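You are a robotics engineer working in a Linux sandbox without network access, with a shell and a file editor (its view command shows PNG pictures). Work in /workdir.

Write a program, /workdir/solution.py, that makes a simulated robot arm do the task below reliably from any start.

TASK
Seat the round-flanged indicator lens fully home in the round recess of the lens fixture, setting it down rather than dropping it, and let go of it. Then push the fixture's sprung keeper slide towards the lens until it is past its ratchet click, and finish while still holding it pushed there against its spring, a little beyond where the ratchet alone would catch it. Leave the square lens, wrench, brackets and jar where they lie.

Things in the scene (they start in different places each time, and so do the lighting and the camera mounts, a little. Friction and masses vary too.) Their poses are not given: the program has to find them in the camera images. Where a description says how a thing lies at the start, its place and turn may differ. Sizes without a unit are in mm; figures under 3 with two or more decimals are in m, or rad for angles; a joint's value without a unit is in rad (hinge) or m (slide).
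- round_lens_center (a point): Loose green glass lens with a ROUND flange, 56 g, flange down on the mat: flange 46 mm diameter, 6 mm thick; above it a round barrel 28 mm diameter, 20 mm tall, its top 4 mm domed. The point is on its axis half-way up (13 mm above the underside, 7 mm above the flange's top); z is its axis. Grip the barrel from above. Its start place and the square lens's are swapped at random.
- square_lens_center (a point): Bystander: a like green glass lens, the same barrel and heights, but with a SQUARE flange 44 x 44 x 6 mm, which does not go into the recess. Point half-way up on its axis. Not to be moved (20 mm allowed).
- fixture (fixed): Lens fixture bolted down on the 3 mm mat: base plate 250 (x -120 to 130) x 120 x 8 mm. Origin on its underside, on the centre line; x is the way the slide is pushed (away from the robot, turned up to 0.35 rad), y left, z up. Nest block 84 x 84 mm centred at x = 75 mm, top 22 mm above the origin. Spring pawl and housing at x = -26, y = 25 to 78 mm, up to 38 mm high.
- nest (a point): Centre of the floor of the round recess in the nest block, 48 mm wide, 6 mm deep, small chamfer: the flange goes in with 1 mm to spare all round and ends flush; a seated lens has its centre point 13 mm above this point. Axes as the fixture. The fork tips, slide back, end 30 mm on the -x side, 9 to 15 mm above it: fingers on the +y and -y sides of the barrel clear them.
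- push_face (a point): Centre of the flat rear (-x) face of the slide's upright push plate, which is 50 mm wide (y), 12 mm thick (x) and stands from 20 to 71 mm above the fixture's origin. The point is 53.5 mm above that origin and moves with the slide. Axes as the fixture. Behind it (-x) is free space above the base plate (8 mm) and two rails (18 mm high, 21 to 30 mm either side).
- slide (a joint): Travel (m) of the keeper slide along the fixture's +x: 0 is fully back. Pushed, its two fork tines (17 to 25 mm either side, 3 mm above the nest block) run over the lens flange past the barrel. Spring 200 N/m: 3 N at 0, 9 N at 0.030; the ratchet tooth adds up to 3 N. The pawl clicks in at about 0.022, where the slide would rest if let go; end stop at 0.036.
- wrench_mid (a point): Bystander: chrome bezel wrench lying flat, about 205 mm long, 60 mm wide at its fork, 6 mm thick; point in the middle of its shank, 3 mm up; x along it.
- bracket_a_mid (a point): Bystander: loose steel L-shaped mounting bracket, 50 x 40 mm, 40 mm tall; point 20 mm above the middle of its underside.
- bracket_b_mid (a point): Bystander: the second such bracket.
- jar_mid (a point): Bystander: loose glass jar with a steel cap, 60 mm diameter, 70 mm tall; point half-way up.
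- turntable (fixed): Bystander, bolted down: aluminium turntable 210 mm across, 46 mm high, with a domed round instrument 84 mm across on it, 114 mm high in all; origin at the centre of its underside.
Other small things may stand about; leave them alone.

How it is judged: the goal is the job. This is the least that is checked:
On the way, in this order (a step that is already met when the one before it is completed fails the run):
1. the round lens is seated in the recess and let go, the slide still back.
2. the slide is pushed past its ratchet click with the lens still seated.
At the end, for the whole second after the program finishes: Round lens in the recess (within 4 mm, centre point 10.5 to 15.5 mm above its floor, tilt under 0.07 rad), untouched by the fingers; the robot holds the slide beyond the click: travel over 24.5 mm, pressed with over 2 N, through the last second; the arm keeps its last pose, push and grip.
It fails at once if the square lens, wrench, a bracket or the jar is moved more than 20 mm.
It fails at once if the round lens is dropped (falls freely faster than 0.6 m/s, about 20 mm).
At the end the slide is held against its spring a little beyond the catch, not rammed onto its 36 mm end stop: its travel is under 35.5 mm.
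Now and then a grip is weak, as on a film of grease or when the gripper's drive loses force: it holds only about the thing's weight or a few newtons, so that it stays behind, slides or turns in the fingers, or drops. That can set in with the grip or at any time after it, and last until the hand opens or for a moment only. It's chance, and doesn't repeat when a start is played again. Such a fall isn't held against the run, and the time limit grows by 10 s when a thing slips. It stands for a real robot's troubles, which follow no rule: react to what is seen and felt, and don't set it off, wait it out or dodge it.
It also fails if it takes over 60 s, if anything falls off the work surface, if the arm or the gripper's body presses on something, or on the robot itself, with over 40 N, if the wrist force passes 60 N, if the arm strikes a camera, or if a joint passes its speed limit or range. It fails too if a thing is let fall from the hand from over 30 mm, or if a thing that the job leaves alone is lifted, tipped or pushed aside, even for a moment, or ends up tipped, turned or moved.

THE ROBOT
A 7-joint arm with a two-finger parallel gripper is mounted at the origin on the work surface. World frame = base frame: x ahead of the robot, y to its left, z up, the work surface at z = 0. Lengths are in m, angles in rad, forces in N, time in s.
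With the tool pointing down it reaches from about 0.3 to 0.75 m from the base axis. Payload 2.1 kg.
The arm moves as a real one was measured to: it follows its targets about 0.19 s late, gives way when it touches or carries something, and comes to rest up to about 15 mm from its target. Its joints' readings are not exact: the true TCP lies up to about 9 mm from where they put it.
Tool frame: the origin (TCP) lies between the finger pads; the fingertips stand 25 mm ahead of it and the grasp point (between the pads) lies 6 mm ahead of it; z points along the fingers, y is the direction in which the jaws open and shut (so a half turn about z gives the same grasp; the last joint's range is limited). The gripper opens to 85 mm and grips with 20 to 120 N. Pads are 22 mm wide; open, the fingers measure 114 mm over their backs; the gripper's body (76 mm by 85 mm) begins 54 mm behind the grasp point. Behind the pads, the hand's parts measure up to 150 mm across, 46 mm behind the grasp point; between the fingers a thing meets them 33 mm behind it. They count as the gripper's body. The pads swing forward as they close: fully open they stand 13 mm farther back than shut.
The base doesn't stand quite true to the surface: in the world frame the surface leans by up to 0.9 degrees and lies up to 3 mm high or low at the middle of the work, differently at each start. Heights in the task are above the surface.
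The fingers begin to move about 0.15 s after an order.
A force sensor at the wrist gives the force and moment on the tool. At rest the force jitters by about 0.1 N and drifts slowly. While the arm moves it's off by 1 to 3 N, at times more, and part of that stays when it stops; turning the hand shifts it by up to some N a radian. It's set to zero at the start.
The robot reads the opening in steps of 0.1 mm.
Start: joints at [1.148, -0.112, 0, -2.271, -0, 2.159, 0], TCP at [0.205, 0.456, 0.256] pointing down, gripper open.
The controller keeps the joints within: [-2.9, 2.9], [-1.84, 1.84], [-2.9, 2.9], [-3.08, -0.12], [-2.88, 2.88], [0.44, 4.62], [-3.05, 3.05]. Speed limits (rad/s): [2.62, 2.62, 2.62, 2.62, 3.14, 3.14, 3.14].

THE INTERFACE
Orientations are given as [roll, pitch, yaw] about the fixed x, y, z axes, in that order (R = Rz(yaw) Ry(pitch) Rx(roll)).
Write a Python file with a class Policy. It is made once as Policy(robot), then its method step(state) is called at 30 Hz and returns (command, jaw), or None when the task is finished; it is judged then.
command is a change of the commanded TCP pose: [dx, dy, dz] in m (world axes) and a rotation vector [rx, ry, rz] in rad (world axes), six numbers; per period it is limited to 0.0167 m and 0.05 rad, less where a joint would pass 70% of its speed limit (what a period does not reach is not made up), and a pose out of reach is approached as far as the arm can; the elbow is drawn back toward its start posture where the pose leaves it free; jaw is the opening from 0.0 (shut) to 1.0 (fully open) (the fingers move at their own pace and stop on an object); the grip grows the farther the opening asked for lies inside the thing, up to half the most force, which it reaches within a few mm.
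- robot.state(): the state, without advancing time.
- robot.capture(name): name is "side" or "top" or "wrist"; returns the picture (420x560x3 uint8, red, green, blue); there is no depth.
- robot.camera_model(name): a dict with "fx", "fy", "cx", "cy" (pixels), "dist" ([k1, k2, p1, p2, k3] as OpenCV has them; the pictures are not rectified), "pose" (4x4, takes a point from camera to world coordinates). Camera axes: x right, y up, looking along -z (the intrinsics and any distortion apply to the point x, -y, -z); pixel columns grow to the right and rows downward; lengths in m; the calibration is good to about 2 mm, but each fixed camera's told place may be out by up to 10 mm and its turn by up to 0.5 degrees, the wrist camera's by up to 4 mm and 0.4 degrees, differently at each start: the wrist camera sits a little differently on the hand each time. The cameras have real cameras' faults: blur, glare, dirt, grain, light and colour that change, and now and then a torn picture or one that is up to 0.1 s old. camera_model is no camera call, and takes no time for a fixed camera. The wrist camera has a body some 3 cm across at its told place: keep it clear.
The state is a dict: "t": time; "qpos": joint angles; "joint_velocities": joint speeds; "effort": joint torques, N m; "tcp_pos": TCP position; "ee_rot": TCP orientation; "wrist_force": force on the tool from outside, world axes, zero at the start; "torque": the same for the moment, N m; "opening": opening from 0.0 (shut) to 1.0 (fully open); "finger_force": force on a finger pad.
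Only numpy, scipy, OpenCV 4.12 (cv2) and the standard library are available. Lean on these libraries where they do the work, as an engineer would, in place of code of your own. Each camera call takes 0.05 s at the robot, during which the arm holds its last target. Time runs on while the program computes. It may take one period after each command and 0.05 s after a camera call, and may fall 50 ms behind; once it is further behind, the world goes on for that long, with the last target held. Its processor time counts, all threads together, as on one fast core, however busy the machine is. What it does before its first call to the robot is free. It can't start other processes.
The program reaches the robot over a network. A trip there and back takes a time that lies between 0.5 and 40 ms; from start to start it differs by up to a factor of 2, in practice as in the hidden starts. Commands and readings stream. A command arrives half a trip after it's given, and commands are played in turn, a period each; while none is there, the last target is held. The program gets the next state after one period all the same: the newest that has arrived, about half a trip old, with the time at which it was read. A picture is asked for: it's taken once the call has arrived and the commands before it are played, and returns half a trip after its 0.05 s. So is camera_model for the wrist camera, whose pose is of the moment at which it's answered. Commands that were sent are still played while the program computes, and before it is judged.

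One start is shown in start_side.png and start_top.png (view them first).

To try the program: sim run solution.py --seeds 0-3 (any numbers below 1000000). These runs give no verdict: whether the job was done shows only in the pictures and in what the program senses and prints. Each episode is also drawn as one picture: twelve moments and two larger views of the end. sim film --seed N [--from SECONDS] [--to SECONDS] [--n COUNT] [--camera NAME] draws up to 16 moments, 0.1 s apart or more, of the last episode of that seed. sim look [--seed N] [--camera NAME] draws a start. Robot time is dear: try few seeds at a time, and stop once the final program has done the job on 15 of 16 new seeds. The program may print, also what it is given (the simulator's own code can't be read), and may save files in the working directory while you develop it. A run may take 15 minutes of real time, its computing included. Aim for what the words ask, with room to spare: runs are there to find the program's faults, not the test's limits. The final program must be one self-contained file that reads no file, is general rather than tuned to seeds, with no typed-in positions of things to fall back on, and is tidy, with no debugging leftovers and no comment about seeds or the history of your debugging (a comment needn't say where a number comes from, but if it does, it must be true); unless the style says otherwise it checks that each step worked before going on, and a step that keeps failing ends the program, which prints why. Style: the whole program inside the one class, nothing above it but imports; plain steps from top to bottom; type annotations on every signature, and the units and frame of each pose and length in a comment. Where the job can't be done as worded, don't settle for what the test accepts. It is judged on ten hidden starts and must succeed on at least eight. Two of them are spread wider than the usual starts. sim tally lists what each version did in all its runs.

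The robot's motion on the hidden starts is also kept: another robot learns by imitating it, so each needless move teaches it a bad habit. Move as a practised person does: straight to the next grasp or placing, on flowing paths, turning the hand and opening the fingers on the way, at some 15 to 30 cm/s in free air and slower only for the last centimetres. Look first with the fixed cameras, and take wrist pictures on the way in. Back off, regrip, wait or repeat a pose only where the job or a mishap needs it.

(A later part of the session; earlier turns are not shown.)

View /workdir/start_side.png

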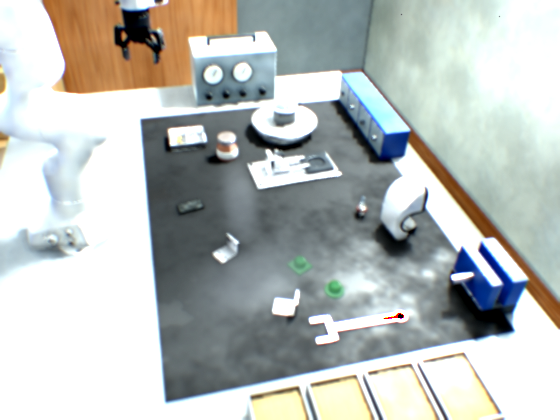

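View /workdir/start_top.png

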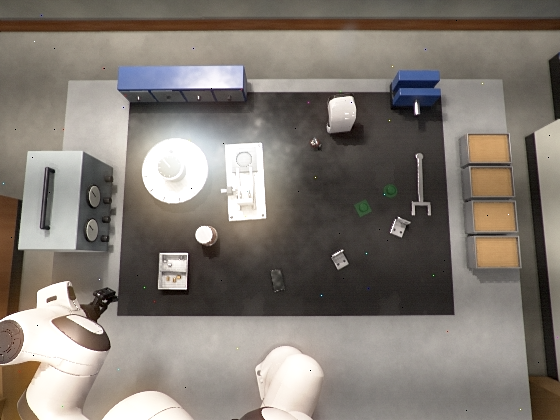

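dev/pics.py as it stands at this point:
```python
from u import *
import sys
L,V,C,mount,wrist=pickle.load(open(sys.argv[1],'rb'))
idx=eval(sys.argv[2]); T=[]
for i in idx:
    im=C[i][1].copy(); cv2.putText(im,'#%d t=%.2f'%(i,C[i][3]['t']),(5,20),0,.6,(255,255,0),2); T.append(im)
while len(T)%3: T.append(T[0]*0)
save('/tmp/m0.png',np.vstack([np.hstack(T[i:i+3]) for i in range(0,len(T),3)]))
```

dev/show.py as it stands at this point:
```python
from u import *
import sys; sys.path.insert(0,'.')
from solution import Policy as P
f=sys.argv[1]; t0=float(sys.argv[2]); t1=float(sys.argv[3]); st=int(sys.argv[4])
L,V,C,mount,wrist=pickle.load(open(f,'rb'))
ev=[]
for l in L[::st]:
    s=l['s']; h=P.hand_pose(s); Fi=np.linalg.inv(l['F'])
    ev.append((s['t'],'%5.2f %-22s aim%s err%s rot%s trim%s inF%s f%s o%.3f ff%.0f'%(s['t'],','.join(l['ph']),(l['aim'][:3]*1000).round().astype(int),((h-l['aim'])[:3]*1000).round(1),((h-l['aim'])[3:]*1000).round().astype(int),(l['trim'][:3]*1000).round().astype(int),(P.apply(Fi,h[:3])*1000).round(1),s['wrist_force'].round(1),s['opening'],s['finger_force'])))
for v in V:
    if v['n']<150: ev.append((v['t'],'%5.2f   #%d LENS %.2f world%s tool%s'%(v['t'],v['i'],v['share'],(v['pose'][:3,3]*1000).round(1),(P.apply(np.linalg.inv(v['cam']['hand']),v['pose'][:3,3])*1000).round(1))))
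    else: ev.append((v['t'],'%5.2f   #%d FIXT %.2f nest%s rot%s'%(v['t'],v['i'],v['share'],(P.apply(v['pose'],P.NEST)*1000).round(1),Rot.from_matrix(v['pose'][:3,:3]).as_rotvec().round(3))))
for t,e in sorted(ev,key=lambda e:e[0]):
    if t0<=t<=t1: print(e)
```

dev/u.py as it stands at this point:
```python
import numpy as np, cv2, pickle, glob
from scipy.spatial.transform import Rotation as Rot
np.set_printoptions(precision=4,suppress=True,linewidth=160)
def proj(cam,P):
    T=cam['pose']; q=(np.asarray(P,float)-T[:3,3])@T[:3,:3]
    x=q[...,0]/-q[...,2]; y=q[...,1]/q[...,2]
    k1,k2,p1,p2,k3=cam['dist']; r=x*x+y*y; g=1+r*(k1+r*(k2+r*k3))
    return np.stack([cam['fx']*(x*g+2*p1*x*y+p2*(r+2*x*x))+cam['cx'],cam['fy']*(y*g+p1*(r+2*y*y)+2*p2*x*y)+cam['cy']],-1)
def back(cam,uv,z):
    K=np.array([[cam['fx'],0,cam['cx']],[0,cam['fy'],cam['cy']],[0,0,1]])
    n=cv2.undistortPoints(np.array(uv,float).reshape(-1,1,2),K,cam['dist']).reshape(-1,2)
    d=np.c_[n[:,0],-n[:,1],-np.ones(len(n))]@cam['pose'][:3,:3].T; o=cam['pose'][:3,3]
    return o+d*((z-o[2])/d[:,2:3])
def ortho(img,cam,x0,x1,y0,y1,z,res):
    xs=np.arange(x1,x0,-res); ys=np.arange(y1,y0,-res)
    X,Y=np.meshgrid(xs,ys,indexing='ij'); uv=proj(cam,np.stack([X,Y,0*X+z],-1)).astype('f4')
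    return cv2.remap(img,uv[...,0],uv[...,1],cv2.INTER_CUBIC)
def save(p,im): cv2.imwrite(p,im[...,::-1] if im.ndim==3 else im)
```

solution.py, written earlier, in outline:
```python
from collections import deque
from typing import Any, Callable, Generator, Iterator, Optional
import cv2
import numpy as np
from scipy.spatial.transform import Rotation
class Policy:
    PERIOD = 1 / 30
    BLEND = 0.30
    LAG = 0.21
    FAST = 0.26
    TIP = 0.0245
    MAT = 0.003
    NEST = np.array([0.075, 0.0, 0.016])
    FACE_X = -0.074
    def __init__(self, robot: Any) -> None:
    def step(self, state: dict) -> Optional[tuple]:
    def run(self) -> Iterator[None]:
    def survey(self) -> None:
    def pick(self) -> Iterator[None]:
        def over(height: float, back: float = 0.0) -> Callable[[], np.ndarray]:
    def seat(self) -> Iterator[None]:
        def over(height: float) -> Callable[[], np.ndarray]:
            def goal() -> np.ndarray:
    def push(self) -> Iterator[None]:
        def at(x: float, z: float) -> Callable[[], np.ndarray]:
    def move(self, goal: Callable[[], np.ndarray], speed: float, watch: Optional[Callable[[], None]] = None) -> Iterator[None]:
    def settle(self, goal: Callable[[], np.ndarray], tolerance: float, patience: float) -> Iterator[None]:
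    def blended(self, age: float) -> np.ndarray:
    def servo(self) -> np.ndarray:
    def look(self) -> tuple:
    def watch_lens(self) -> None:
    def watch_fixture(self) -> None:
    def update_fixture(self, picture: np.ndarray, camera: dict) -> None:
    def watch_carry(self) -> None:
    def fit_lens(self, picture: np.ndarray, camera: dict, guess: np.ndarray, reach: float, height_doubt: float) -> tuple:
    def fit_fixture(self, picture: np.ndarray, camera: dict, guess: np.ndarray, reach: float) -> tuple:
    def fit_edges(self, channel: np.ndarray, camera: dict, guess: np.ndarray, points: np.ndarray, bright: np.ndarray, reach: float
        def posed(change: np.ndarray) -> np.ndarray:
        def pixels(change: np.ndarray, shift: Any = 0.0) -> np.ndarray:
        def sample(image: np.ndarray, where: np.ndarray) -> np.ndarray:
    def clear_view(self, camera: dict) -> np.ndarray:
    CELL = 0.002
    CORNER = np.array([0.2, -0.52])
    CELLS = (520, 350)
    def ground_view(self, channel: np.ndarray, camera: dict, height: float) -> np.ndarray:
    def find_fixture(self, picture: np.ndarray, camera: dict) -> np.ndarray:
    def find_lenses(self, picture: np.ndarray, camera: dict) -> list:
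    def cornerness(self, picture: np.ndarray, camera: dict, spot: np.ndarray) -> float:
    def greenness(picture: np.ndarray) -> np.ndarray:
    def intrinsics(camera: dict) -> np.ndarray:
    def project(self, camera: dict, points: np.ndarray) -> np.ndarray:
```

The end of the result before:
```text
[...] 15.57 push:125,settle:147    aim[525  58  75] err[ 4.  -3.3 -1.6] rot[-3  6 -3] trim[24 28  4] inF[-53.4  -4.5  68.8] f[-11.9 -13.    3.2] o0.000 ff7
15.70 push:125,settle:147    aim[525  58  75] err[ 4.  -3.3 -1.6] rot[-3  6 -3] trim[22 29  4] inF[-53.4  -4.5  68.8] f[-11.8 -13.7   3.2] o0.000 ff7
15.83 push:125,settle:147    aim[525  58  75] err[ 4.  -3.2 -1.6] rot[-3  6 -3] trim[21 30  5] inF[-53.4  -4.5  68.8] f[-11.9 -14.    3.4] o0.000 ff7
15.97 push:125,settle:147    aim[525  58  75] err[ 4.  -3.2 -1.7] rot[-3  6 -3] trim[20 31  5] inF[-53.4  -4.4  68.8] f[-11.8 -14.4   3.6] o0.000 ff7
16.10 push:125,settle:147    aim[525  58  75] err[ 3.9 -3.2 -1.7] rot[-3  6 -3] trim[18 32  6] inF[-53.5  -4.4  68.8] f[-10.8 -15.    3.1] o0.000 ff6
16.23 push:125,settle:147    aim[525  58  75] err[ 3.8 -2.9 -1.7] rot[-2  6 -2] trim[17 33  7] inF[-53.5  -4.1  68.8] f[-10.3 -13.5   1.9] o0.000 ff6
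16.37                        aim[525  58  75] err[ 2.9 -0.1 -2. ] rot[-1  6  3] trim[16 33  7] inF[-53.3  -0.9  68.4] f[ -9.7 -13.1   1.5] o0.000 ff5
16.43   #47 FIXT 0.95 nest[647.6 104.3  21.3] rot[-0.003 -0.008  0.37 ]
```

```bash
cd /workdir; python3 dev/pics.py data/r_1799213959131.pkl "[10,11,16,24,28,29,31,32,33,38,43,47]"; python3 dev/show.py data/r_1799213955974.pkl 2.8 20 4 | cut -c1-170
```

View /tmp/m0.png

```text
 2.92 pick:72,move:135       aim[ 625 -136  155] err[-69.   83.6  14.3] rot[-10 -11 177] trim[ 3 -2  0] inF[  47.2 -184.4  166. ] f[-2.8  2.  -0.8] o0.619 ff0
 2.98   #4 LENS 1.00 world[ 628.8 -143.6    2.3] tool[ 74.3  73.  167.3]
 3.12 pick:73,move:135       aim[ 630 -143  138] err[-43.5  50.9  25.1] rot[-11 -23  99] trim[ 4 -3 -1] inF[  87.7 -213.5  160.4] f[-0.9 -0.  -0.2] o0.619 ff0
 3.22   #5 LENS 1.00 world[ 627.4 -148.9   -3.5] tool[ 35.   29.6 165.8]
 3.32 pick:73,move:135       aim[ 629 -143  108] err[-16.6  10.2  48.4] rot[-17 -23  22] trim[ 6 -3 -1] inF[ 125.2 -244.6  153.8] f[ 0.4 -3.5  0.3] o0.619 ff0
 3.45   #6 LENS 1.00 world[ 620.6 -143.6   -5.1] tool[ -4.4  -3.9 153.3]
 3.52 pick:73,move:135       aim[ 628 -144   78] err[-3.1 -5.  59.4] rot[-18 -12  -6] trim[ 6 -3 -2] inF[ 141.4 -255.8  134.8] f[ 0.1 -0.1  0.8] o0.619 ff0
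 3.68   #7 LENS 1.00 world[ 617.1 -139.5   -5.8] tool[ -9.7  -6.9 123. ]
 3.72 pick:73,move:135       aim[ 621 -144   65] err[ 5.2 -2.3 43.1] rot[-17   9  -8] trim[ 7 -2 -3] inF[ 141.5 -253.   105.5] f[-1.3 -1.7  0.8] o0.619 ff0
 3.85 pick:74,move:135       aim[ 620 -143   57] err[ 4.9 -1.  30.8] rot[-18  15  -8] trim[ 7 -2 -3] inF[ 140.6 -251.7   85.3] f[-2.1 -0.5  2.1] o0.619 ff0
 3.91   #8 LENS 1.00 world[ 617.7 -139.9   -3.9] tool[-7.4 -3.4 86.6]
 4.04 pick:74,move:135       aim[ 619 -142   46] err[ 5.8 -3.1 19.1] rot[-18  16  -9] trim[ 7 -2 -4] inF[ 140.5 -252.3   62.2] f[ 0.5 -1.4 -1.1] o0.619 ff0
 4.13   #9 LENS 1.00 world[ 617.5 -139.4   -1.5] tool[-7.9 -4.5 61.3]
 4.23 pick:74,move:135       aim[ 618 -140   35] err[ 5.9 -5.3 18.3] rot[-12  11  -9] trim[ 6 -1 -3] inF[ 139.4 -253.    50.1] f[-1.7 -0.5 -0. ] o0.619 ff0
 4.37   #10 LENS 0.99 world[ 617.4 -138.4   -0.7] tool[-6.9 -4.5 49.3]
 4.43 pick:75,settle:147     aim[ 618 -139   34] err[ 4.6 -3.9 10.6] rot[-3  6 -7] trim[ 4  0 -3] inF[ 137.2 -251.6   41.6] f[-1.5 -0.6  0. ] o0.619 ff0
 4.57 pick:75,settle:147     aim[ 618 -139   34] err[ 3.1 -2.   4.9] rot[ 0  4 -6] trim[ 4  0 -3] inF[ 135.3 -250.3   35.8] f[-0.6 -0.3  0.2] o0.619 ff0
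 4.70 pick:78                aim[ 618 -139   34] err[ 1.7  0.3 -0.5] rot[ 5  2 -6] trim[ 3  0 -3] inF[ 133.2 -248.4   30.5] f[-1.4 -1.3  0.6] o0.619 ff0
 4.83 pick:78                aim[ 618 -139   34] err[ 0.9  2.  -3. ] rot[10  2 -6] trim[ 3  0 -2] inF[ 132.  -247.1   28. ] f[-0.8 -0.3 -0.1] o0.619 ff0
 4.97 seat:95,move:135       aim[ 618 -139   40] err[ 1.4  1.8 -8.4] rot[13 -1 -6] trim[ 2 -1 -1] inF[ 132.5 -247.1   28.5] f[-1.3 -1.6  0.7] o0.475 ff60
 5.07   #11 LENS 0.59 world[ 620.3 -137.1   -0.6] tool[ 0.8 -0.9 32.5]
 5.17 seat:95,move:135       aim[ 618 -139   76] err[  1.3   1.1 -44.4] rot[12 -1  1] trim[ 2 -1  0] inF[ 132.6 -247.8   28.5] f[-1.6 -0.4  1.6] o0.469 ff61
 5.30   #12 LENS 0.61 world[ 620.7 -138.     0.5] tool[ 1.  -1.1 32.5]
 5.37 seat:96,move:135       aim[ 618 -131   99] err[  2.7  -9.5 -62.2] rot[  5 -10  13] trim[ 1 -2  1] inF[ 135.2 -249.    34.2] f[-1.9  0.1 -1.8] o0.469 ff60
 5.53   #13 LENS 0.70 world[ 625.6 -140.7   19.1] tool[ 0.4 -0.9 32.2]
 5.56 seat:96,move:135       aim[622 -81 102] err[  2.8 -59.8 -42.6] rot[  2 -21  17] trim[ 1 -1  3] inF[ 139.3 -248.5   56.3] f[-3.3  0.2 -0.9] o0.469 ff60
 5.69 seat:96,move:135       aim[625 -47 104] err[  2.4 -89.7 -21.9] rot[  7 -24  15] trim[ 0 -1  4] inF[ 140.2 -243.4   78.8] f[-0.5 -2.3 -1. ] o0.469 ff60
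 5.75   #14 LENS 0.59 world[ 629.7 -131.2   55. ] tool[ 0.7 -0.9 32.4]
 5.88 seat:96,move:135       aim[629   3 106] err[   1.1 -108.5   -5.4] rot[ 14 -25  12] trim[ 0 -1  4] inF[ 133.6 -213.2   97.9] f[-0.5 -4.1  0.3] o0.469 ff61
 5.98   #15 LENS 0.57 world[632.7 -84.8  69.9] tool[ 0.8 -0.7 32.6]
 6.08 seat:96,move:135       aim[633  55 109] err[  -0.5 -103.8   -6.6] rot[ 16 -19  14] trim[0 0 4] inF[ 119.3 -158.5   99.3] f[-3.1  0.3  0.1] o0.469 ff60
 6.22   #16 LENS 0.51 world[635.3 -17.6  68.9] tool[ 1.1 -0.7 32.8]
 6.28 seat:96,move:135       aim[637 106 112] err[ -3.5 -99.6  -9.9] rot[ 15 -16  15] trim[-1  0  4] inF[ 103.9 -104.7   98.7] f[-1.4 -0.3 -1.1] o0.469 ff60
 6.45   #17 LENS 0.59 world[634.7  43.8  70.4] tool[ 1.3 -0.4 32.6]
 6.45   #17 FIXT 0.80 nest[630.8 119.   22.1] rot[ 0.001 -0.011 -0.265]
 6.48 seat:97,move:135       aim[635 117  99] err[ -2.6 -59.    5.3] rot[ 15 -13   0] trim[-1  1  5] inF[ 93.7 -58.6  98.3] f[-0.4  1.   0.2] o0.469 ff60
 6.62 seat:97,move:135       aim[633 117  86] err[ -0.7 -27.5  23. ] rot[ 17 -14 -13] trim[0 1 5] inF[ 83.3 -25.6 102.2] f[-1.7 -2.8 -1.8] o0.469 ff61
 6.67   #18 LENS 0.62 world[633.8  98.9  77.4] tool[ 0.9 -0.7 32.6]
 6.67   #18 FIXT 0.76 nest[633.8 115.1  23.8] rot[ 0.012 -0.016 -0.264]
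 6.81 seat:98,move:135       aim[633 117  78] err[-2.3  2.7 31. ] rot[ 16 -14 -12] trim[1 1 4] inF[ 73.7   2.6 102.1] f[0.6 1.2 1.3] o0.469 ff61
 6.91   #19 LENS 0.58 world[630.5 123.   71.8] tool[ 1.4 -1.  32.4]
 6.91   #19 FIXT 0.74 nest[634.4 109.5  19.7] rot[ 0.003 -0.02  -0.243]
 7.01 seat:98,move:135       aim[634 116  72] err[-8.2  5.  21.6] rot[ 2  5 -5] trim[3 0 1] inF[66.4  3.7 87.7] f[-0.8 -0.8 -0.8] o0.469 ff60
 7.14   #20 LENS 0.56 world[625.2 119.7  52.5] tool[ 0.9 -1.1 32.3]
 7.14   #20 FIXT 0.89 nest[635.5 109.3  19.6] rot[ 0.005 -0.023 -0.24 ]
 7.21 seat:98,move:135       aim[634 113  67] err[-9.1  4.9 11.8] rot[ -7  14 -16] trim[ 7 -1 -1] inF[65.2  6.  75.4] f[-1.2 -0.4 -0.6] o0.469 ff61
 7.38   #21 LENS 0.62 world[628.9 116.2  40. ] tool[ 1.1 -1.  32.4]
 7.38   #21 FIXT 0.86 nest[636.2 109.5  20.5] rot[ 0.003 -0.025 -0.242]
 7.41 seat:98,move:135       aim[636 109  63] err[-6.7  5.7  7.8] rot[ -8  10 -31] trim[ 9 -1 -1] inF[69.   4.2 67. ] f[-1.4 -1.1 -0.9] o0.469 ff60
 7.54 seat:101               aim[636 109  60] err[-4.   3.8  7. ] rot[ -8   6 -29] trim[10 -1 -1] inF[71.8  3.2 62.6] f[-1.5 -0.5 -0.6] o0.469 ff60
 7.60   #22 LENS 0.63 world[633.7 112.7  34. ] tool[ 0.6 -0.8 32.2]
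 7.60   #22 FIXT 0.87 nest[635.6 109.3  21.1] rot[ 0.006 -0.022 -0.239]
 7.73 seat:101               aim[636 109  56] err[-0.7 -0.1  7. ] rot[ -7   1 -18] trim[10 -1  0] inF[75.9  0.2 58.7] f[-1.6 -1.  -1.3] o0.469 ff60
 7.83   #23 LENS 0.63 world[637.3 108.7  29.5] tool[ 0.7 -1.  32.3]
 7.83   #23 FIXT 0.89 nest[634.8 109.5  21.3] rot[ 0.005 -0.023 -0.238]
 7.92 seat:101               aim[636 109  52] err[ 0.8 -2.1  7.2] rot[-4 -1 -7] trim[10 -1  0] inF[77.9 -1.6 54.4] f[-1.6 -1.1 -0.5] o0.469 ff60
 8.06   #24 LENS 0.63 world[638.4 108.   25.2] tool[ 0.7 -1.  32.3]
 8.06   #24 FIXT 0.88 nest[634.4 110.1  21. ] rot[ 0.005 -0.02  -0.241]
 8.12 seat:101               aim[636 109  48] err[ 1.1 -1.5  7.3] rot[-2 -1 -2] trim[10 -1  0] inF[78.6 -0.8 50.5] f[-1.2 -0.5  0.7] o0.469 ff60
 8.29   #25 LENS 0.61 world[638.2 109.2  20.9] tool[ 0.7 -1.  32.2]
 8.29   #25 FIXT 0.76 nest[637.5 109.2  21.4] rot[ 0.006 -0.019 -0.243]
 8.32 seat:101               aim[636 109  44] err[ 1.4 -0.8  8.3] rot[-1 -1  0] trim[10 -1  0] inF[78.4 -0.1 47.4] f[-2.7 -0.9  0.7] o0.468 ff61
 8.46 seat:101               aim[637 109  42] err[ 1.1 -0.7 10.3] rot[-1 -2  1] trim[10 -1  0] inF[75.9 -0.4 47.3] f[-3.  -1.1  3.2] o0.468 ff63
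 8.53   #26 LENS 0.59 world[638.6 109.3  20.5] tool[ 0.8 -1.  32.2]
 8.53   #26 FIXT 0.75 nest[637.4 109.2  22. ] rot[ 0.005 -0.019 -0.242]
 8.66 seat:108               aim[637 109  42] err[ 1.  -0.7 10.2] rot[ 0 -1  1] trim[10 -1  0] inF[75.8 -0.4 47.3] f[-3.4 -1.3  4.6] o0.468 ff64
 8.79 seat:108               aim[637 109  42] err[ 1.  -0.7 10.2] rot[ 0 -1  1] trim[10 -1  0] inF[75.8 -0.4 47.2] f[-3.5 -1.3  5.7] o0.468 ff64
 8.95   #27 LENS 0.61 world[638.4 109.3  20.4] tool[ 0.7 -1.  32.2]
 8.95   #27 FIXT 0.86 nest[634.2 110.   21.7] rot[ 0.003 -0.023 -0.241]
 8.98 push:119,move:135      aim[636 109  61] err[ 1.2 -0.6 -8.6] rot[ 0 -1  2] trim[10  0 -3] inF[75.8 -0.4 46.9] f[-3.5 -1.3  5.7] o0.468 ff64
 9.12 push:119,move:135      aim[635 109  81] err[  2.5  -0.9 -28.4] rot[ 0 -1  2] trim[ 9  0 -6] inF[79.3 -0.4 46.8] f[-2.3 -1.2  1.6] o0.476 ff48
 9.18   #28 FIXT 0.84 nest[634.1 110.1  21.2] rot[ 0.003 -0.022 -0.241]
 9.31 push:120,move:135      aim[614 115  96] err[ 24.1  -6.  -43.9] rot[ 0 -2  3] trim[ 9  0 -6] inF[79.9 -0.3 46.1] f[-1.6 -1.2 -0.5] o0.550 ff0
 9.41   #29 FIXT 0.78 nest[635.6 110.3  23.8] rot[ 0.007 -0.023 -0.243]
 9.51 push:120,move:135      aim[577 124 107] err[ 66.6 -12.8 -44.6] rot[  8 -18   5] trim[ 8  0 -4] inF[84.6  3.2 56.5] f[-2.  -2.3 -0.9] o0.550 ff0
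 9.64   #30 FIXT 0.88 nest[632.3 110.8  25.5] rot[ 0.009 -0.016 -0.241]
 9.71 push:120,move:135      aim[540 133 120] err[ 92.9 -16.  -39.6] rot[ 16 -22  14] trim[ 7  0 -2] inF[73.5  6.3 72.8] f[ 0.5 -2.5  0. ] o0.550 ff0
 9.88   #31 FIXT 0.90 nest[627.5 112.5  25.2] rot[ 0.005 -0.021 -0.239]
 9.91 push:122,move:135      aim[507 141 120] err[ 91.9 -16.1 -24.3] rot[13 -6 17] trim[ 4  0 -1] inF[41.   6.1 87.2] f[-1.1 -2.4 -0. ] o0.550 ff0
10.04 push:122,move:135      aim[481 147 120] err[ 91.3 -15.8 -15.1] rot[ 8  5 19] trim[3 0 0] inF[15.1  5.1 96.8] f[-0.5 -0.   1.4] o0.380 ff0
10.10   #32 FIXT 0.87 nest[631.  114.7  23.4] rot[-0.003 -0.008 -0.241]
10.23 push:123,move:135      aim[455 155 117] err[ 79.  -14.6  -3.6] rot[ 4 12 18] trim[1 0 0] inF[-24.9   4.6 105.6] f[-1.9 -2.   0.9] o0.044 ff0
10.33   #33 FIXT 0.89 nest[627.6 118.3  22. ] rot[-0.001 -0.009 -0.24 ]
10.43 push:123,move:135      aim[453 157  93] err[39.5 -7.  21. ] rot[ 1 14 16] trim[-1  0  1] inF[-63.4   1.8 107.8] f[-2.9 -0.7  0.5] o0.000 ff0
10.57   #34 FIXT 0.98 nest[631.2 120.6  21.1] rot[-0.004 -0.006 -0.241]
10.63 push:124,move:135      aim[457 161  75] err[ 6.1 -5.4 33.9] rot[ 0 10 15] trim[-3  0  2] inF[-96.7  -3.8 104.3] f[-1.8 -0.5 -1.6] o0.000 ff0
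10.80   #35 FIXT 1.00 nest[636.1 121.1  19.3] rot[ 0.003 -0.005 -0.24 ]
10.83 push:124,move:135      aim[462 160  75] err[-10.7  -3.9  20.8] rot[ 1  1 11] trim[-3  0  0] inF[-108.2   -8.4   91.9] f[-2.2 -2.   0.5] o0.000 ff0
10.97 push:124,move:135      aim[465 160  75] err[-15.9  -3.7  11.2] rot[1 0 9] trim[-1  1 -2] inF[-114.8  -10.5   83.6] f[-1.1 -0.2  0.2] o0.000 ff0
11.03   #36 FIXT 1.00 nest[637.3 122.   19.5] rot[ 0.004 -0.002 -0.239]
11.16 push:124,move:135      aim[470 159  75] err[-19.1  -2.2   1. ] rot[1 0 6] trim[ 3  3 -3] inF[-113.5   -9.5   73.2] f[-1.7 -0.4 -0.1] o0.000 ff0
11.25   #37 FIXT 1.00 nest[638.3 122.4  20.7] rot[ 0.002 -0.002 -0.24 ]
11.35 push:124,move:135      aim[474 158  75] err[-16.    1.3  -1.1] rot[ 3 -2  4] trim[ 7  3 -2] inF[-107.7   -6.    70.3] f[-2.  -1.2 -0.7] o0.000 ff0
11.48   #38 FIXT 1.00 nest[639.4 121.9  22. ] rot[ 0.001 -0.005 -0.24 ]
11.55 push:124,move:135      aim[479 157  75] err[-10.5   5.   -0.7] rot[  8 -10   2] trim[ 8  2 -2] inF[-99.3  -1.   69.5] f[-1.  -0.8  0.4] o0.000 ff0
11.72   #39 FIXT 1.00 nest[638.9 120.3  22.1] rot[-0.001 -0.006 -0.242]
11.75 push:124,move:135      aim[484 157  75] err[-7.3  5.6 -1.1] rot[ 11 -15  -3] trim[ 8  0 -2] inF[-91.8   0.9  68.5] f[-3.1 -0.2  3.3] o-0.000 ff1
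11.88 push:124,move:135      aim[487 156  75] err[-9.9  5.8 -1.2] rot[  7 -10  -4] trim[ 8 -1 -1] inF[-91.3   2.1  68.6] f[-4.3  0.1  1.6] o-0.000 ff2
11.95   #40 FIXT 1.00 nest[637.5 120.4  22. ] rot[-0.004 -0.006 -0.239]
12.08 push:124,move:135      aim[492 155  75] err[-13.2   6.2  -1.3] rot[ 2 -2 -6] trim[10 -3 -1] inF[-89.6   1.9  68.7] f[-4.7  0.7  1.2] o0.000 ff2
12.18   #41 FIXT 1.00 nest[638.1 119.8  21.9] rot[-0.002 -0.006 -0.24 ]
12.28 push:124,move:135      aim[497 154  75] err[-13.9   5.9  -1.4] rot[ -3   3 -10] trim[12 -5  0] inF[-84.7   1.9  68.8] f[-7.3  0.9  3.6] o0.000 ff4
12.40   #42 FIXT 1.00 nest[637.7 119.9  22.1] rot[-0.002 -0.007 -0.239]
12.47 push:124,move:135      aim[502 153  75] err[-17.8   6.7  -1.4] rot[-9 12 -6] trim[15 -7  0] inF[-83.6   2.4  69. ] f[-9.8  1.6  2.6] o0.000 ff4
12.63   #43 FIXT 1.00 nest[638.6 119.5  22.1] rot[-0.003 -0.008 -0.239]
12.67 push:124,move:135      aim[507 152  76] err[-19.6   6.8  -1.4] rot[-10  15   0] trim[20 -9  1] inF[-80.7   2.   69.2] f[-11.8   2.9   3.1] o0.000 ff6
12.80 push:124,move:135      aim[510 151  76] err[-20.1   6.8  -1.4] rot[-11  16   2] trim[ 23 -11   1] inF[-78.4   1.9  69.3] f[-13.4   4.2   2.9] o0.000 ff6
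12.87   #44 FIXT 1.00 nest[639.  118.9  22.4] rot[-0.002 -0.011 -0.24 ]
13.00 push:125,settle:147    aim[511 151  76] err[-12.7   4.5  -1.4] rot[-8 12  4] trim[ 28 -13   2] inF[-69.4   1.4  69.2] f[-9.5  3.3 -0.4] o-0.000 ff4
13.13 push:125,settle:147    aim[511 151  76] err[-2.8  1.5 -1.4] rot[-5  6  3] trim[ 29 -13   2] inF[-59.1   0.8  69.1] f[-9.9  4.2  1.5] o-0.000 ff5
13.27 push:125,settle:147    aim[511 151  76] err[ 0.7  0.4 -1.4] rot[-4  6  3] trim[ 29 -13   2] inF[-55.4   0.5  69.1] f[-13.6   5.9   2.7] o0.000 ff7
13.40 push:125,settle:147    aim[511 151  76] err[ 0.7  0.4 -1.4] rot[-4  6  3] trim[ 28 -13   3] inF[-55.4   0.5  69.1] f[-13.7   4.8   3.4] o0.000 ff7
13.53 push:125,settle:147    aim[511 151  76] err[ 0.7  0.4 -1.4] rot[-4  6  3] trim[ 28 -13   3] inF[-55.4   0.5  69.1] f[-13.9   5.    3.4] o0.000 ff7
13.67 push:125,settle:147    aim[511 151  76] err[ 0.7  0.4 -1.4] rot[-4  6  3] trim[ 28 -13   4] inF[-55.4   0.5  69.1] f[-13.8   5.    3.6] o0.000 ff7
13.80 push:125,settle:147    aim[511 151  76] err[ 0.7  0.4 -1.4] rot[-4  6  3] trim[ 28 -14   4] inF[-55.4   0.5  69.1] f[-13.8   4.9   3.5] o0.000 ff7
13.93 push:125,settle:147    aim[511 151  76] err[ 0.7  0.4 -1.4] rot[-4  6  3] trim[ 27 -14   5] inF[-55.4   0.5  69.1] f[-13.7   4.9   3.4] o0.000 ff7
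14.07 push:125,settle:147    aim[511 151  76] err[ 0.7  0.4 -1.4] rot[-4  6  3] trim[ 27 -14   5] inF[-55.4   0.5  69.1] f[-13.7   5.    3.6] o0.000 ff7
14.20 push:125,settle:147    aim[511 151  76] err[ 0.7  0.4 -1.4] rot[-4  6  3] trim[ 27 -14   6] inF[-55.4   0.5  69.1] f[-13.8   4.9   3.5] o0.000 ff7
14.33 push:125,settle:147    aim[511 151  76] err[ 0.7  0.4 -1.4] rot[-4  6  3] trim[ 27 -14   6] inF[-55.4   0.5  69.1] f[-13.8   5.1   3.7] o0.000 ff7
14.49   #45 FIXT 0.95 nest[637.6 117.7  22.1] rot[-0.003 -0.011 -0.241]
```

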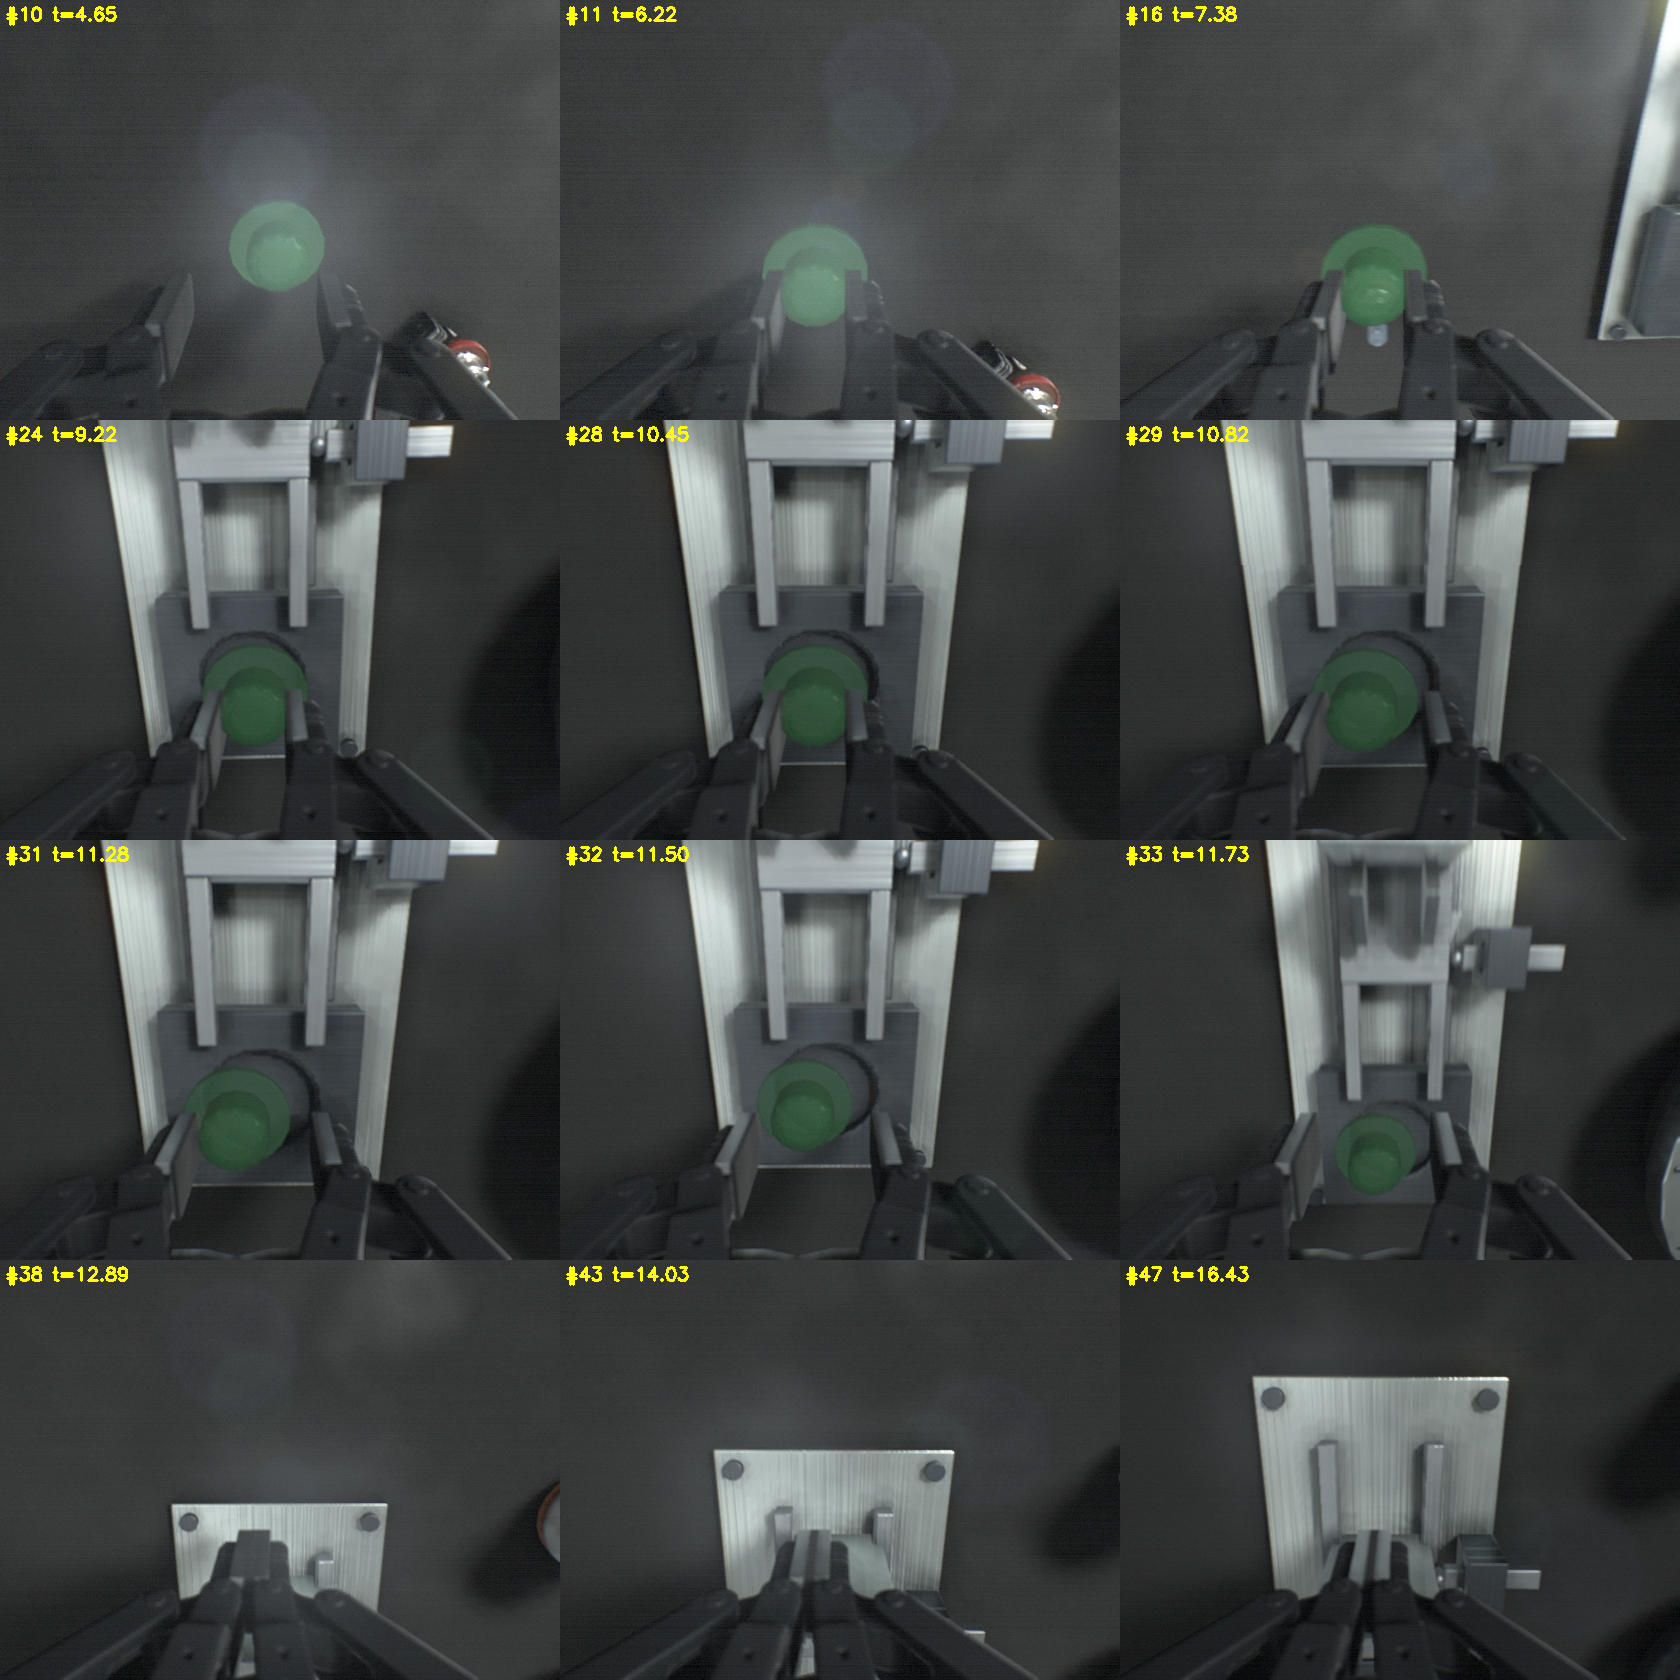

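```bash
cd /workdir; python3 dev/pics.py data/r_1799213955974.pkl "[10,11,23,27,28,29,30,31,44]"; cat > dev/arm.py <<'E'
from u import *
DH=[(0,.333,0),(0,0,-np.pi/2),(0,.316,np.pi/2),(.0825,0,np.pi/2),(-.0825,.384,-np.pi/2),(0,0,np.pi/2),(.088,0,np.pi/2)]
MASS=[2.93,2.94,2.24,2.62,2.33,1.82,1.9]
COM=[(0,-.018,-.039),(.003,-.074,.009),(.041,-.005,-.029),(-.046,.063,-.009),(-.002,.029,-.097),(.06,-.041,-.01),(0,0,.13)]
INR=[.018,.043,.021,.035,.039,.012,.006]
def frames(q):
    T=np.eye(4);o=[]
    for (a,d,al),t in zip(DH,q):
        c,s,ca,sa=np.cos(t),np.sin(t),np.cos(al),np.sin(al)
        T=T@np.array([[c,-s,0,a],[s*ca,c*ca,-sa,-d*sa],[s*sa,c*sa,ca,d*ca],[0,0,0,1]]);o.append(T)
    return np.array(o)
def jac(Fs,p,n=7):
    z=Fs[:,:3,2];J=np.vstack([np.cross(z,p-Fs[:,:3,3]).T,z.T]);J[:,n:]=0;return J
def mass(Fs):
    M=np.diag([.195]*4+[.074]*3)
    for i in range(7):
        J=jac(Fs,Fs[i,:3,:3]@COM[i]+Fs[i,:3,3],i+1);M=M+MASS[i]*J[:3].T@J[:3]+INR[i]*J[3:].T@J[3:]
    return M
def grav(Fs):
    return sum(MASS[i]*9.81*jac(Fs,Fs[i,:3,:3]@COM[i]+Fs[i,:3,3],i+1)[2] for i in range(7))
if __name__=='__main__':
    L=pickle.load(open('data/r_1799213959131.pkl','rb'))[0]
    for l in L[::60]:
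        s=l['s'];F=frames(s['qpos']);T=F[-1];print((s['tcp_pos']-T[:3,3])@T[:3,:3],Rot.from_matrix(T[:3,:3].T@Rot.from_euler('xyz',s['ee_rot']).as_matrix()).as_rotvec(),s['qpos'],s['effort']-grav(F))
E
python3 dev/arm.py
```

View /tmp/m0.png

```text
[-0.     -0.      0.2554] [ 0. -0. -0.] [ 1.148  -0.1096 -0.     -2.2722  0.      2.1588  0.    ] [-0.3046  1.6394 -0.3433 -1.2554 -0.0368 -0.196   0.0638]
[ 0.     -0.      0.2554] [ 0.  0. -0.] [ 0.5954 -0.1484 -0.3869 -2.4567 -0.079   2.3165 -0.423 ] [-0.5669  1.9216 -0.5691  0.233   1.0806  0.6144 -0.3666]
[-0.     -0.      0.2554] [0. 0. 0.] [-0.125   0.8585 -0.2289 -1.4055  0.2321  2.2335 -0.7435] [-0.5334  1.9038  1.2164 -0.9097 -0.8209  0.6344 -0.3028]
[ 0.     -0.      0.2554] [0. 0. 0.] [-0.1906  0.7058 -0.0944 -1.5176  0.0894  2.2424 -0.6415] [ 1.7333  2.0461  1.5466 -2.0304 -0.819  -0.5494  0.3045]
[ 0.     -0.      0.2554] [0. 0. 0.] [ 0.1436  0.6228  0.0031 -1.7813 -0.0041  2.4049 -0.218 ] [-0.5199  2.551  -0.0748 -0.1063 -0.726   0.5429 -0.3391]
[ 0.     -0.      0.2554] [0. 0. 0.] [ 0.0909  0.1356 -0.0189 -2.387  -0.0041  2.5063 -0.2917] [-0.2779  0.95   -0.2559 -0.934  -0.2036  0.7888 -0.3343]
[ 0.     -0.      0.2554] [0. 0. 0.] [ 0.1023  0.2706 -0.0068 -2.3255 -0.0041  2.5792 -0.2667] [5.5857 0.0329 6.1836 4.5374 0.9082 1.5871 0.2566]
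```

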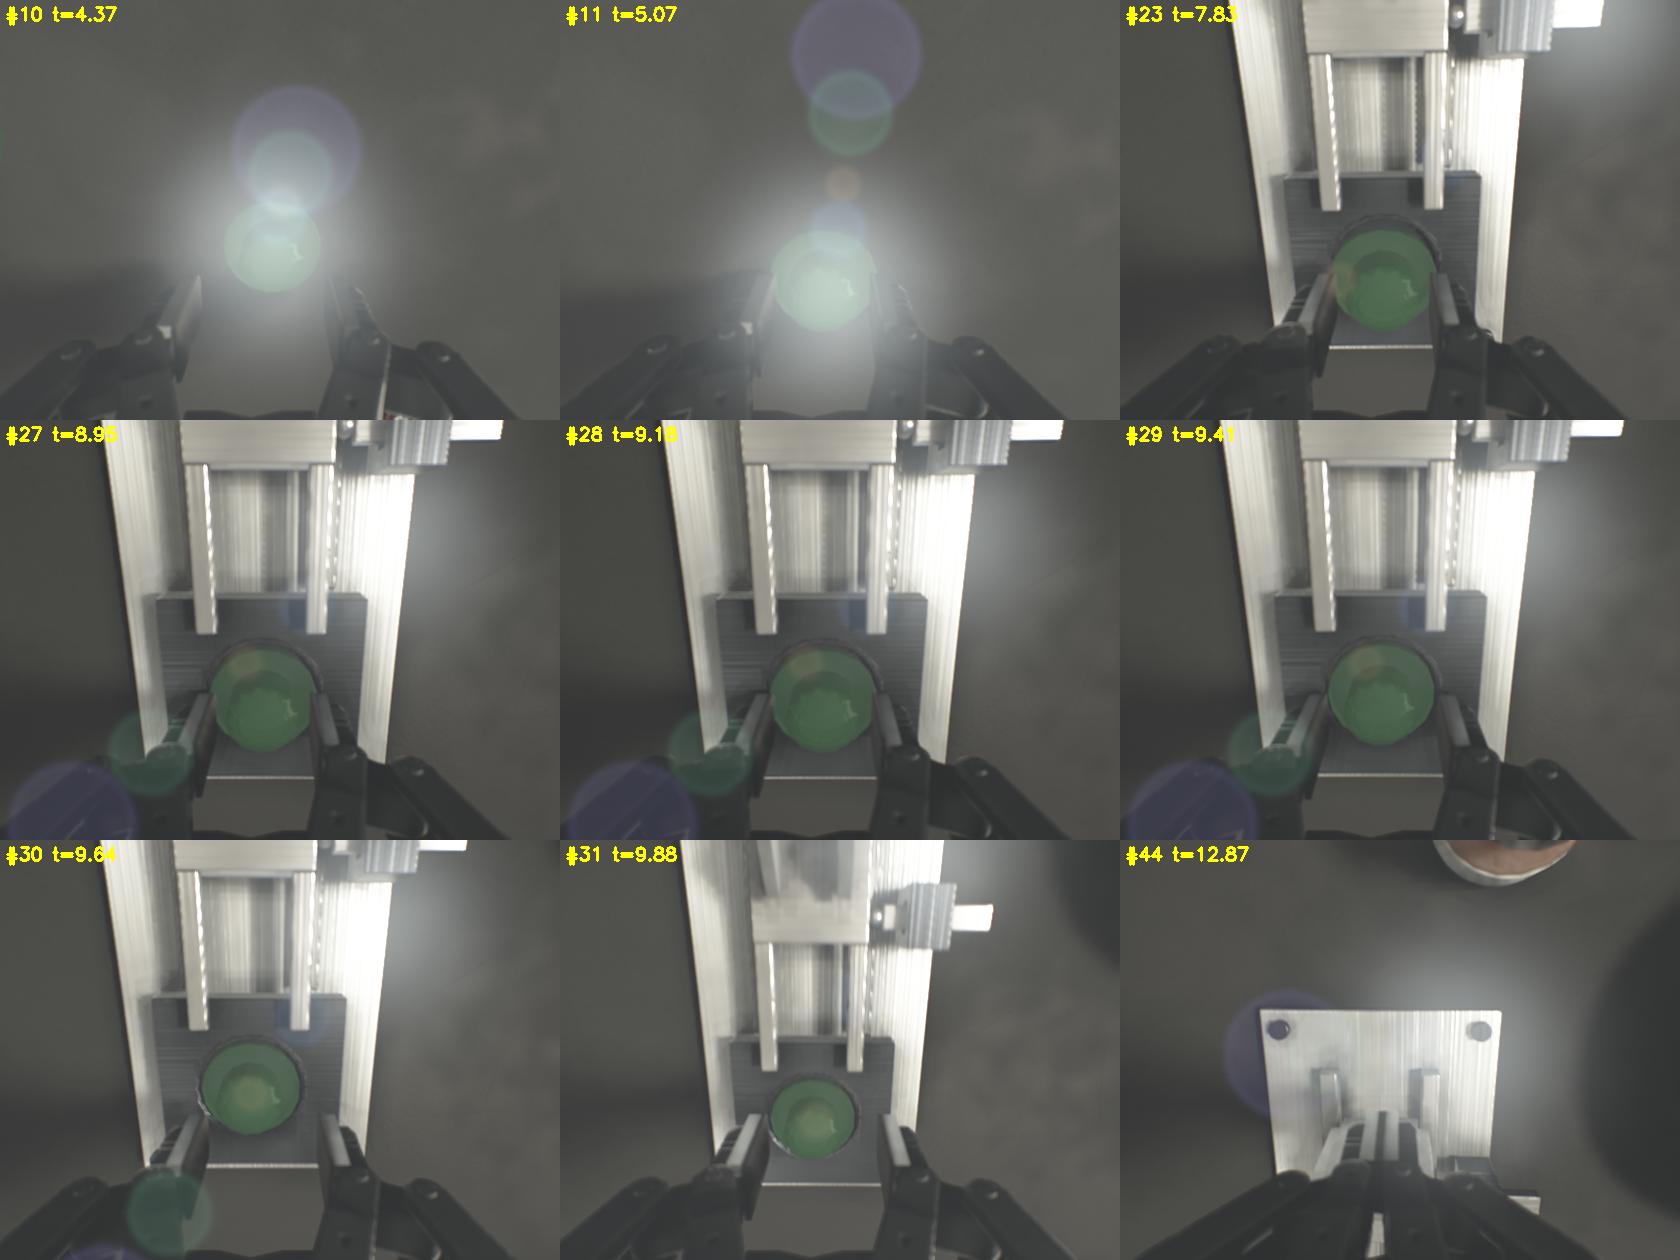

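```bash
cd /workdir; cat > dev/ident2.py <<'E'
from arm import *
import sys; sys.path.insert(0,'.')
from solution import Policy as P
from scipy.signal import savgol_filter
runs=[]
for f in sorted(glob.glob('data/p1*')):
    log=pickle.load(open(f,'rb'))[0]; runs.append([(s,np.r_[p,0,0.0037,y],True) for s,p,y,j in log])
for f in sorted(glob.glob('data/r_*')):
    L=pickle.load(open(f,'rb'))[0]; runs.append([(l['s'],l['sent'],True) for l in L])
D=[]
for r in runs:
    t=np.array([a[0]['t'] for a in r]); q=np.array([a[0]['qpos'] for a in r]); qd=np.array([a[0]['joint_velocities'] for a in r]); ef=np.array([a[0]['effort'] for a in r]); u=np.array([a[1] for a in r])
    Fs=[frames(a) for a in q]; J=np.array([jac(F,a[0]['tcp_pos']) for F,a in zip(Fs,r)]); G=np.array([grav(F) for F in Fs]); M=np.array([mass(F) for F in Fs])
    x=np.array([P.matrix(P.hand_pose(a[0])) for a in r]); fw=np.array([a[0]['wrist_force'] for a in r])
    D.append((t,q,qd,ef-G,u,J,M,x,fw))
pickle.dump(D,open('data/ident.pkl','wb'))
for d in (0.03,0.05,0.07,0.09,0.11):
    A=[];b=[]
    for t,q,qd,ef,u,J,M,x,fw in D:
        ud=np.array([np.interp(t-d,t,c) for c in u.T]).T; qdd=np.gradient(qd,t,axis=0)
        for i in range(3,len(t)-3):
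            if np.linalg.norm(fw[i])>4.5: continue
            U=P.matrix(ud[i]); e=np.r_[U[:3,3]-x[i,:3,3],Rot.from_matrix(U[:3,:3]@x[i,:3,:3].T).as_rotvec()]
            dq=np.linalg.pinv(J[i])@e; v=J[i]@qd[i]
            for j in range(7):
                if abs(qd[i,j])<0.02: continue
                I=np.eye(7)[j]
                A.append(np.r_[I*dq[j],-I*qd[i,j],-I*np.sign(qd[i,j]),J[i,:3,j]@e[:3],J[i,3:,j]@e[3:],-J[i,:3,j]@v[:3],-J[i,3:,j]@v[3:],J[i,2,j]]); b.append((M[i]@qdd[i])[j])
    A=np.array(A);b=np.array(b);c=np.linalg.lstsq(A,b,rcond=None)[0]
    print(d,np.std(A@c-b),np.std(b),'\n K',c[:7],'\n D',c[7:14],'\n f',c[14:21],c[21:])
t,q,qd,ef,u,J,M,x,fw=D[-1]
for i in range(170,250,3): print(round(t[i],2),qd[i].round(2),ef[i].round(2))
E
python3 dev/ident2.py
```

```text
0.03 0.5267805988032023 0.9037576964176764 
 K [  8.216   24.4293 -14.5471  -0.8859  -1.9867  18.7618   1.8087] 
 D [ 2.611   5.1047 -3.4303  0.386  -1.5238  3.1418  0.4023] 
 f [0.1353 0.7789 0.2533 0.1534 0.1429 0.579  0.1003] [170.3538   6.5005  30.9353   1.2703  -0.6875]
0.05 0.5084587127546548 0.9037576964176764 
 K [ 11.1096  27.3073 -15.2042  -0.6929  -2.1954  22.7403   2.0078] 
 D [ 2.699   5.517  -3.2185  0.5092 -1.5278  3.5077  0.4038] 
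 f [0.1676 0.8118 0.2327 0.1875 0.1473 0.6716 0.1055] [196.3949   6.7646  32.5428   1.1835  -0.7853]
0.07 0.49865502047777593 0.9037576964176764 
 K [ 13.7926  30.9717 -16.3179  -0.2988  -2.3416  27.6822   2.0627] 
 D [ 2.631   6.0343 -3.0612  0.6806 -1.4527  3.9172  0.3727] 
 f [0.2041 0.8494 0.2054 0.2284 0.1461 0.7743 0.1039] [225.8539   6.6401  33.8718   1.0076  -0.8939]
0.09 0.5160527224076937 0.9037576964176764 
 K [ 14.5096  35.9151 -18.7792   0.0484  -2.3989  33.0719   1.7302] 
 D [ 2.249   6.6815 -3.0976  0.818  -1.2569  4.253   0.2817] 
 f [0.2358 0.8969 0.1751 0.2681 0.1323 0.8677 0.0879] [254.1296   5.7604  34.1716   0.7098  -0.9998]
0.11 0.5584040669509627 0.9037576964176764 
 K [ 11.3817  42.7966 -23.0928   0.0444  -2.2856  37.601    1.1931] 
 D [ 1.4753  7.5097 -3.4029  0.8426 -0.9414  4.3307  0.1771] 
 f [0.2453 0.9606 0.1473 0.2904 0.1087 0.9278 0.0646] [273.9214   4.502   32.566    0.3925  -1.0904]
6.51 [-0.02 -0.11  0.03 -0.02 -0.05  0.    0.02] [-0.73 -1.79  1.14 -0.6  -0.75 -0.47  0.32]
6.61 [-0.02 -0.18  0.01 -0.01 -0.06 -0.14  0.03] [-0.58 -4.38  1.16  0.63 -0.8  -0.85  0.34]
6.78 [ 0.   -0.29  0.04 -0.07 -0.04 -0.18  0.05] [-0.11  1.66  1.45 -2.51 -0.82 -0.95  0.34]
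6.94 [ 0.14 -0.37  0.13 -0.39 -0.08  0.    0.26] [ 4.16  1.76  3.26 -2.46 -0.84 -0.73  0.32]
7.04 [ 0.22 -0.28  0.07 -0.37 -0.06  0.    0.28] [ 2.02  1.29  1.94 -2.29 -0.84 -0.15  0.42]
7.21 [ 0.37 -0.29  0.08 -0.46 -0.09  0.1   0.42] [-1.44 -0.18 -0.67 -0.64 -0.78  0.78  0.27]
7.31 [ 0.33 -0.25  0.07 -0.4  -0.07  0.14  0.42] [ 0.95 -0.84  1.35 -1.3  -0.83  0.68  0.41]
7.48 [ 0.32 -0.23  0.06 -0.33 -0.06  0.1   0.37] [-3.47 -0.4  -2.16 -0.62 -0.75  0.75  0.32]
7.64 [ 0.33 -0.21  0.11 -0.29 -0.09  0.08  0.48] [ 0.9  -0.47  1.1  -0.87 -0.79  0.68  0.29]
7.74 [ 0.29 -0.16  0.07 -0.21 -0.06  0.05  0.38] [-0.98 -0.24 -0.24 -1.02 -0.78  0.69  0.4 ]
7.91 [ 0.34 -0.12  0.1  -0.14 -0.07  0.03  0.44] [-1.79 -0.19 -1.06 -0.98 -0.75  0.69  0.26]
8.01 [ 0.28 -0.05  0.07 -0.04 -0.06  0.    0.36] [-0.11 -0.14  0.47 -0.53 -0.79  0.62  0.31]
8.17 [ 0.14  0.    0.02 -0.   -0.03 -0.    0.15] [-3.39  0.33 -2.18 -0.37 -0.74  0.66  0.28]
8.33 [-0.04  0.07 -0.    0.   -0.02  0.11 -0.  ] [-1.6   3.5  -1.05 -1.14 -0.79  0.56  0.15]
8.43 [-0.05  0.11  0.    0.   -0.01  0.13  0.  ] [-0.85  3.34 -0.55 -0.63 -0.8   0.71  0.04]
8.59 [-0.04  0.2   0.    0.03 -0.01  0.15 -0.  ] [-0.32  1.13 -0.22  0.85 -0.78  0.68 -0.14]
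8.69 [-0.02  0.18  0.    0.08 -0.02  0.1   0.  ] [-0.72  1.17 -0.52  1.16 -0.79  0.77 -0.28]
8.86 [-0.02  0.13  0.    0.11 -0.01  0.03 -0.03] [-0.66  0.55 -0.46  0.88 -0.78  0.73 -0.33]
9.02 [-0.03  0.11 -0.    0.11 -0.    0.02 -0.1 ] [-0.99  1.59 -0.59  0.4  -0.78  0.68 -0.32]
9.12 [-0.03  0.08 -0.    0.08 -0.    0.02 -0.08] [-0.77  1.66 -0.36  0.4  -0.79  0.7  -0.35]
9.28 [-0.02  0.07  0.    0.04  0.    0.03 -0.06] [-0.51  1.55 -0.09  0.42 -0.77  0.66 -0.31]
9.38 [-0.01  0.05 -0.    0.02  0.    0.04 -0.05] [-0.57  1.92 -0.09  0.29 -0.76  0.68 -0.32]
9.55 [-0.    0.03  0.    0.   -0.    0.03 -0.02] [-0.63  1.49 -0.12  0.59 -0.75  0.7  -0.32]
9.72 [-0.    0.03  0.   -0.   -0.    0.03 -0.01] [-0.54  1.84 -0.09  0.31 -0.73  0.67 -0.32]
9.82 [ 0.    0.    0.    0.   -0.    0.01 -0.01] [-0.53  2.96 -0.12 -0.33 -0.73  0.6  -0.33]
9.98 [ 0.   -0.   -0.   -0.    0.    0.01 -0.  ] [-0.5   4.03 -0.14 -0.96 -0.72  0.45 -0.34]
10.08 [ 0.    0.    0.   -0.   -0.    0.02 -0.  ] [-0.47  4.9  -0.15 -1.49 -0.7   0.42 -0.33]
```

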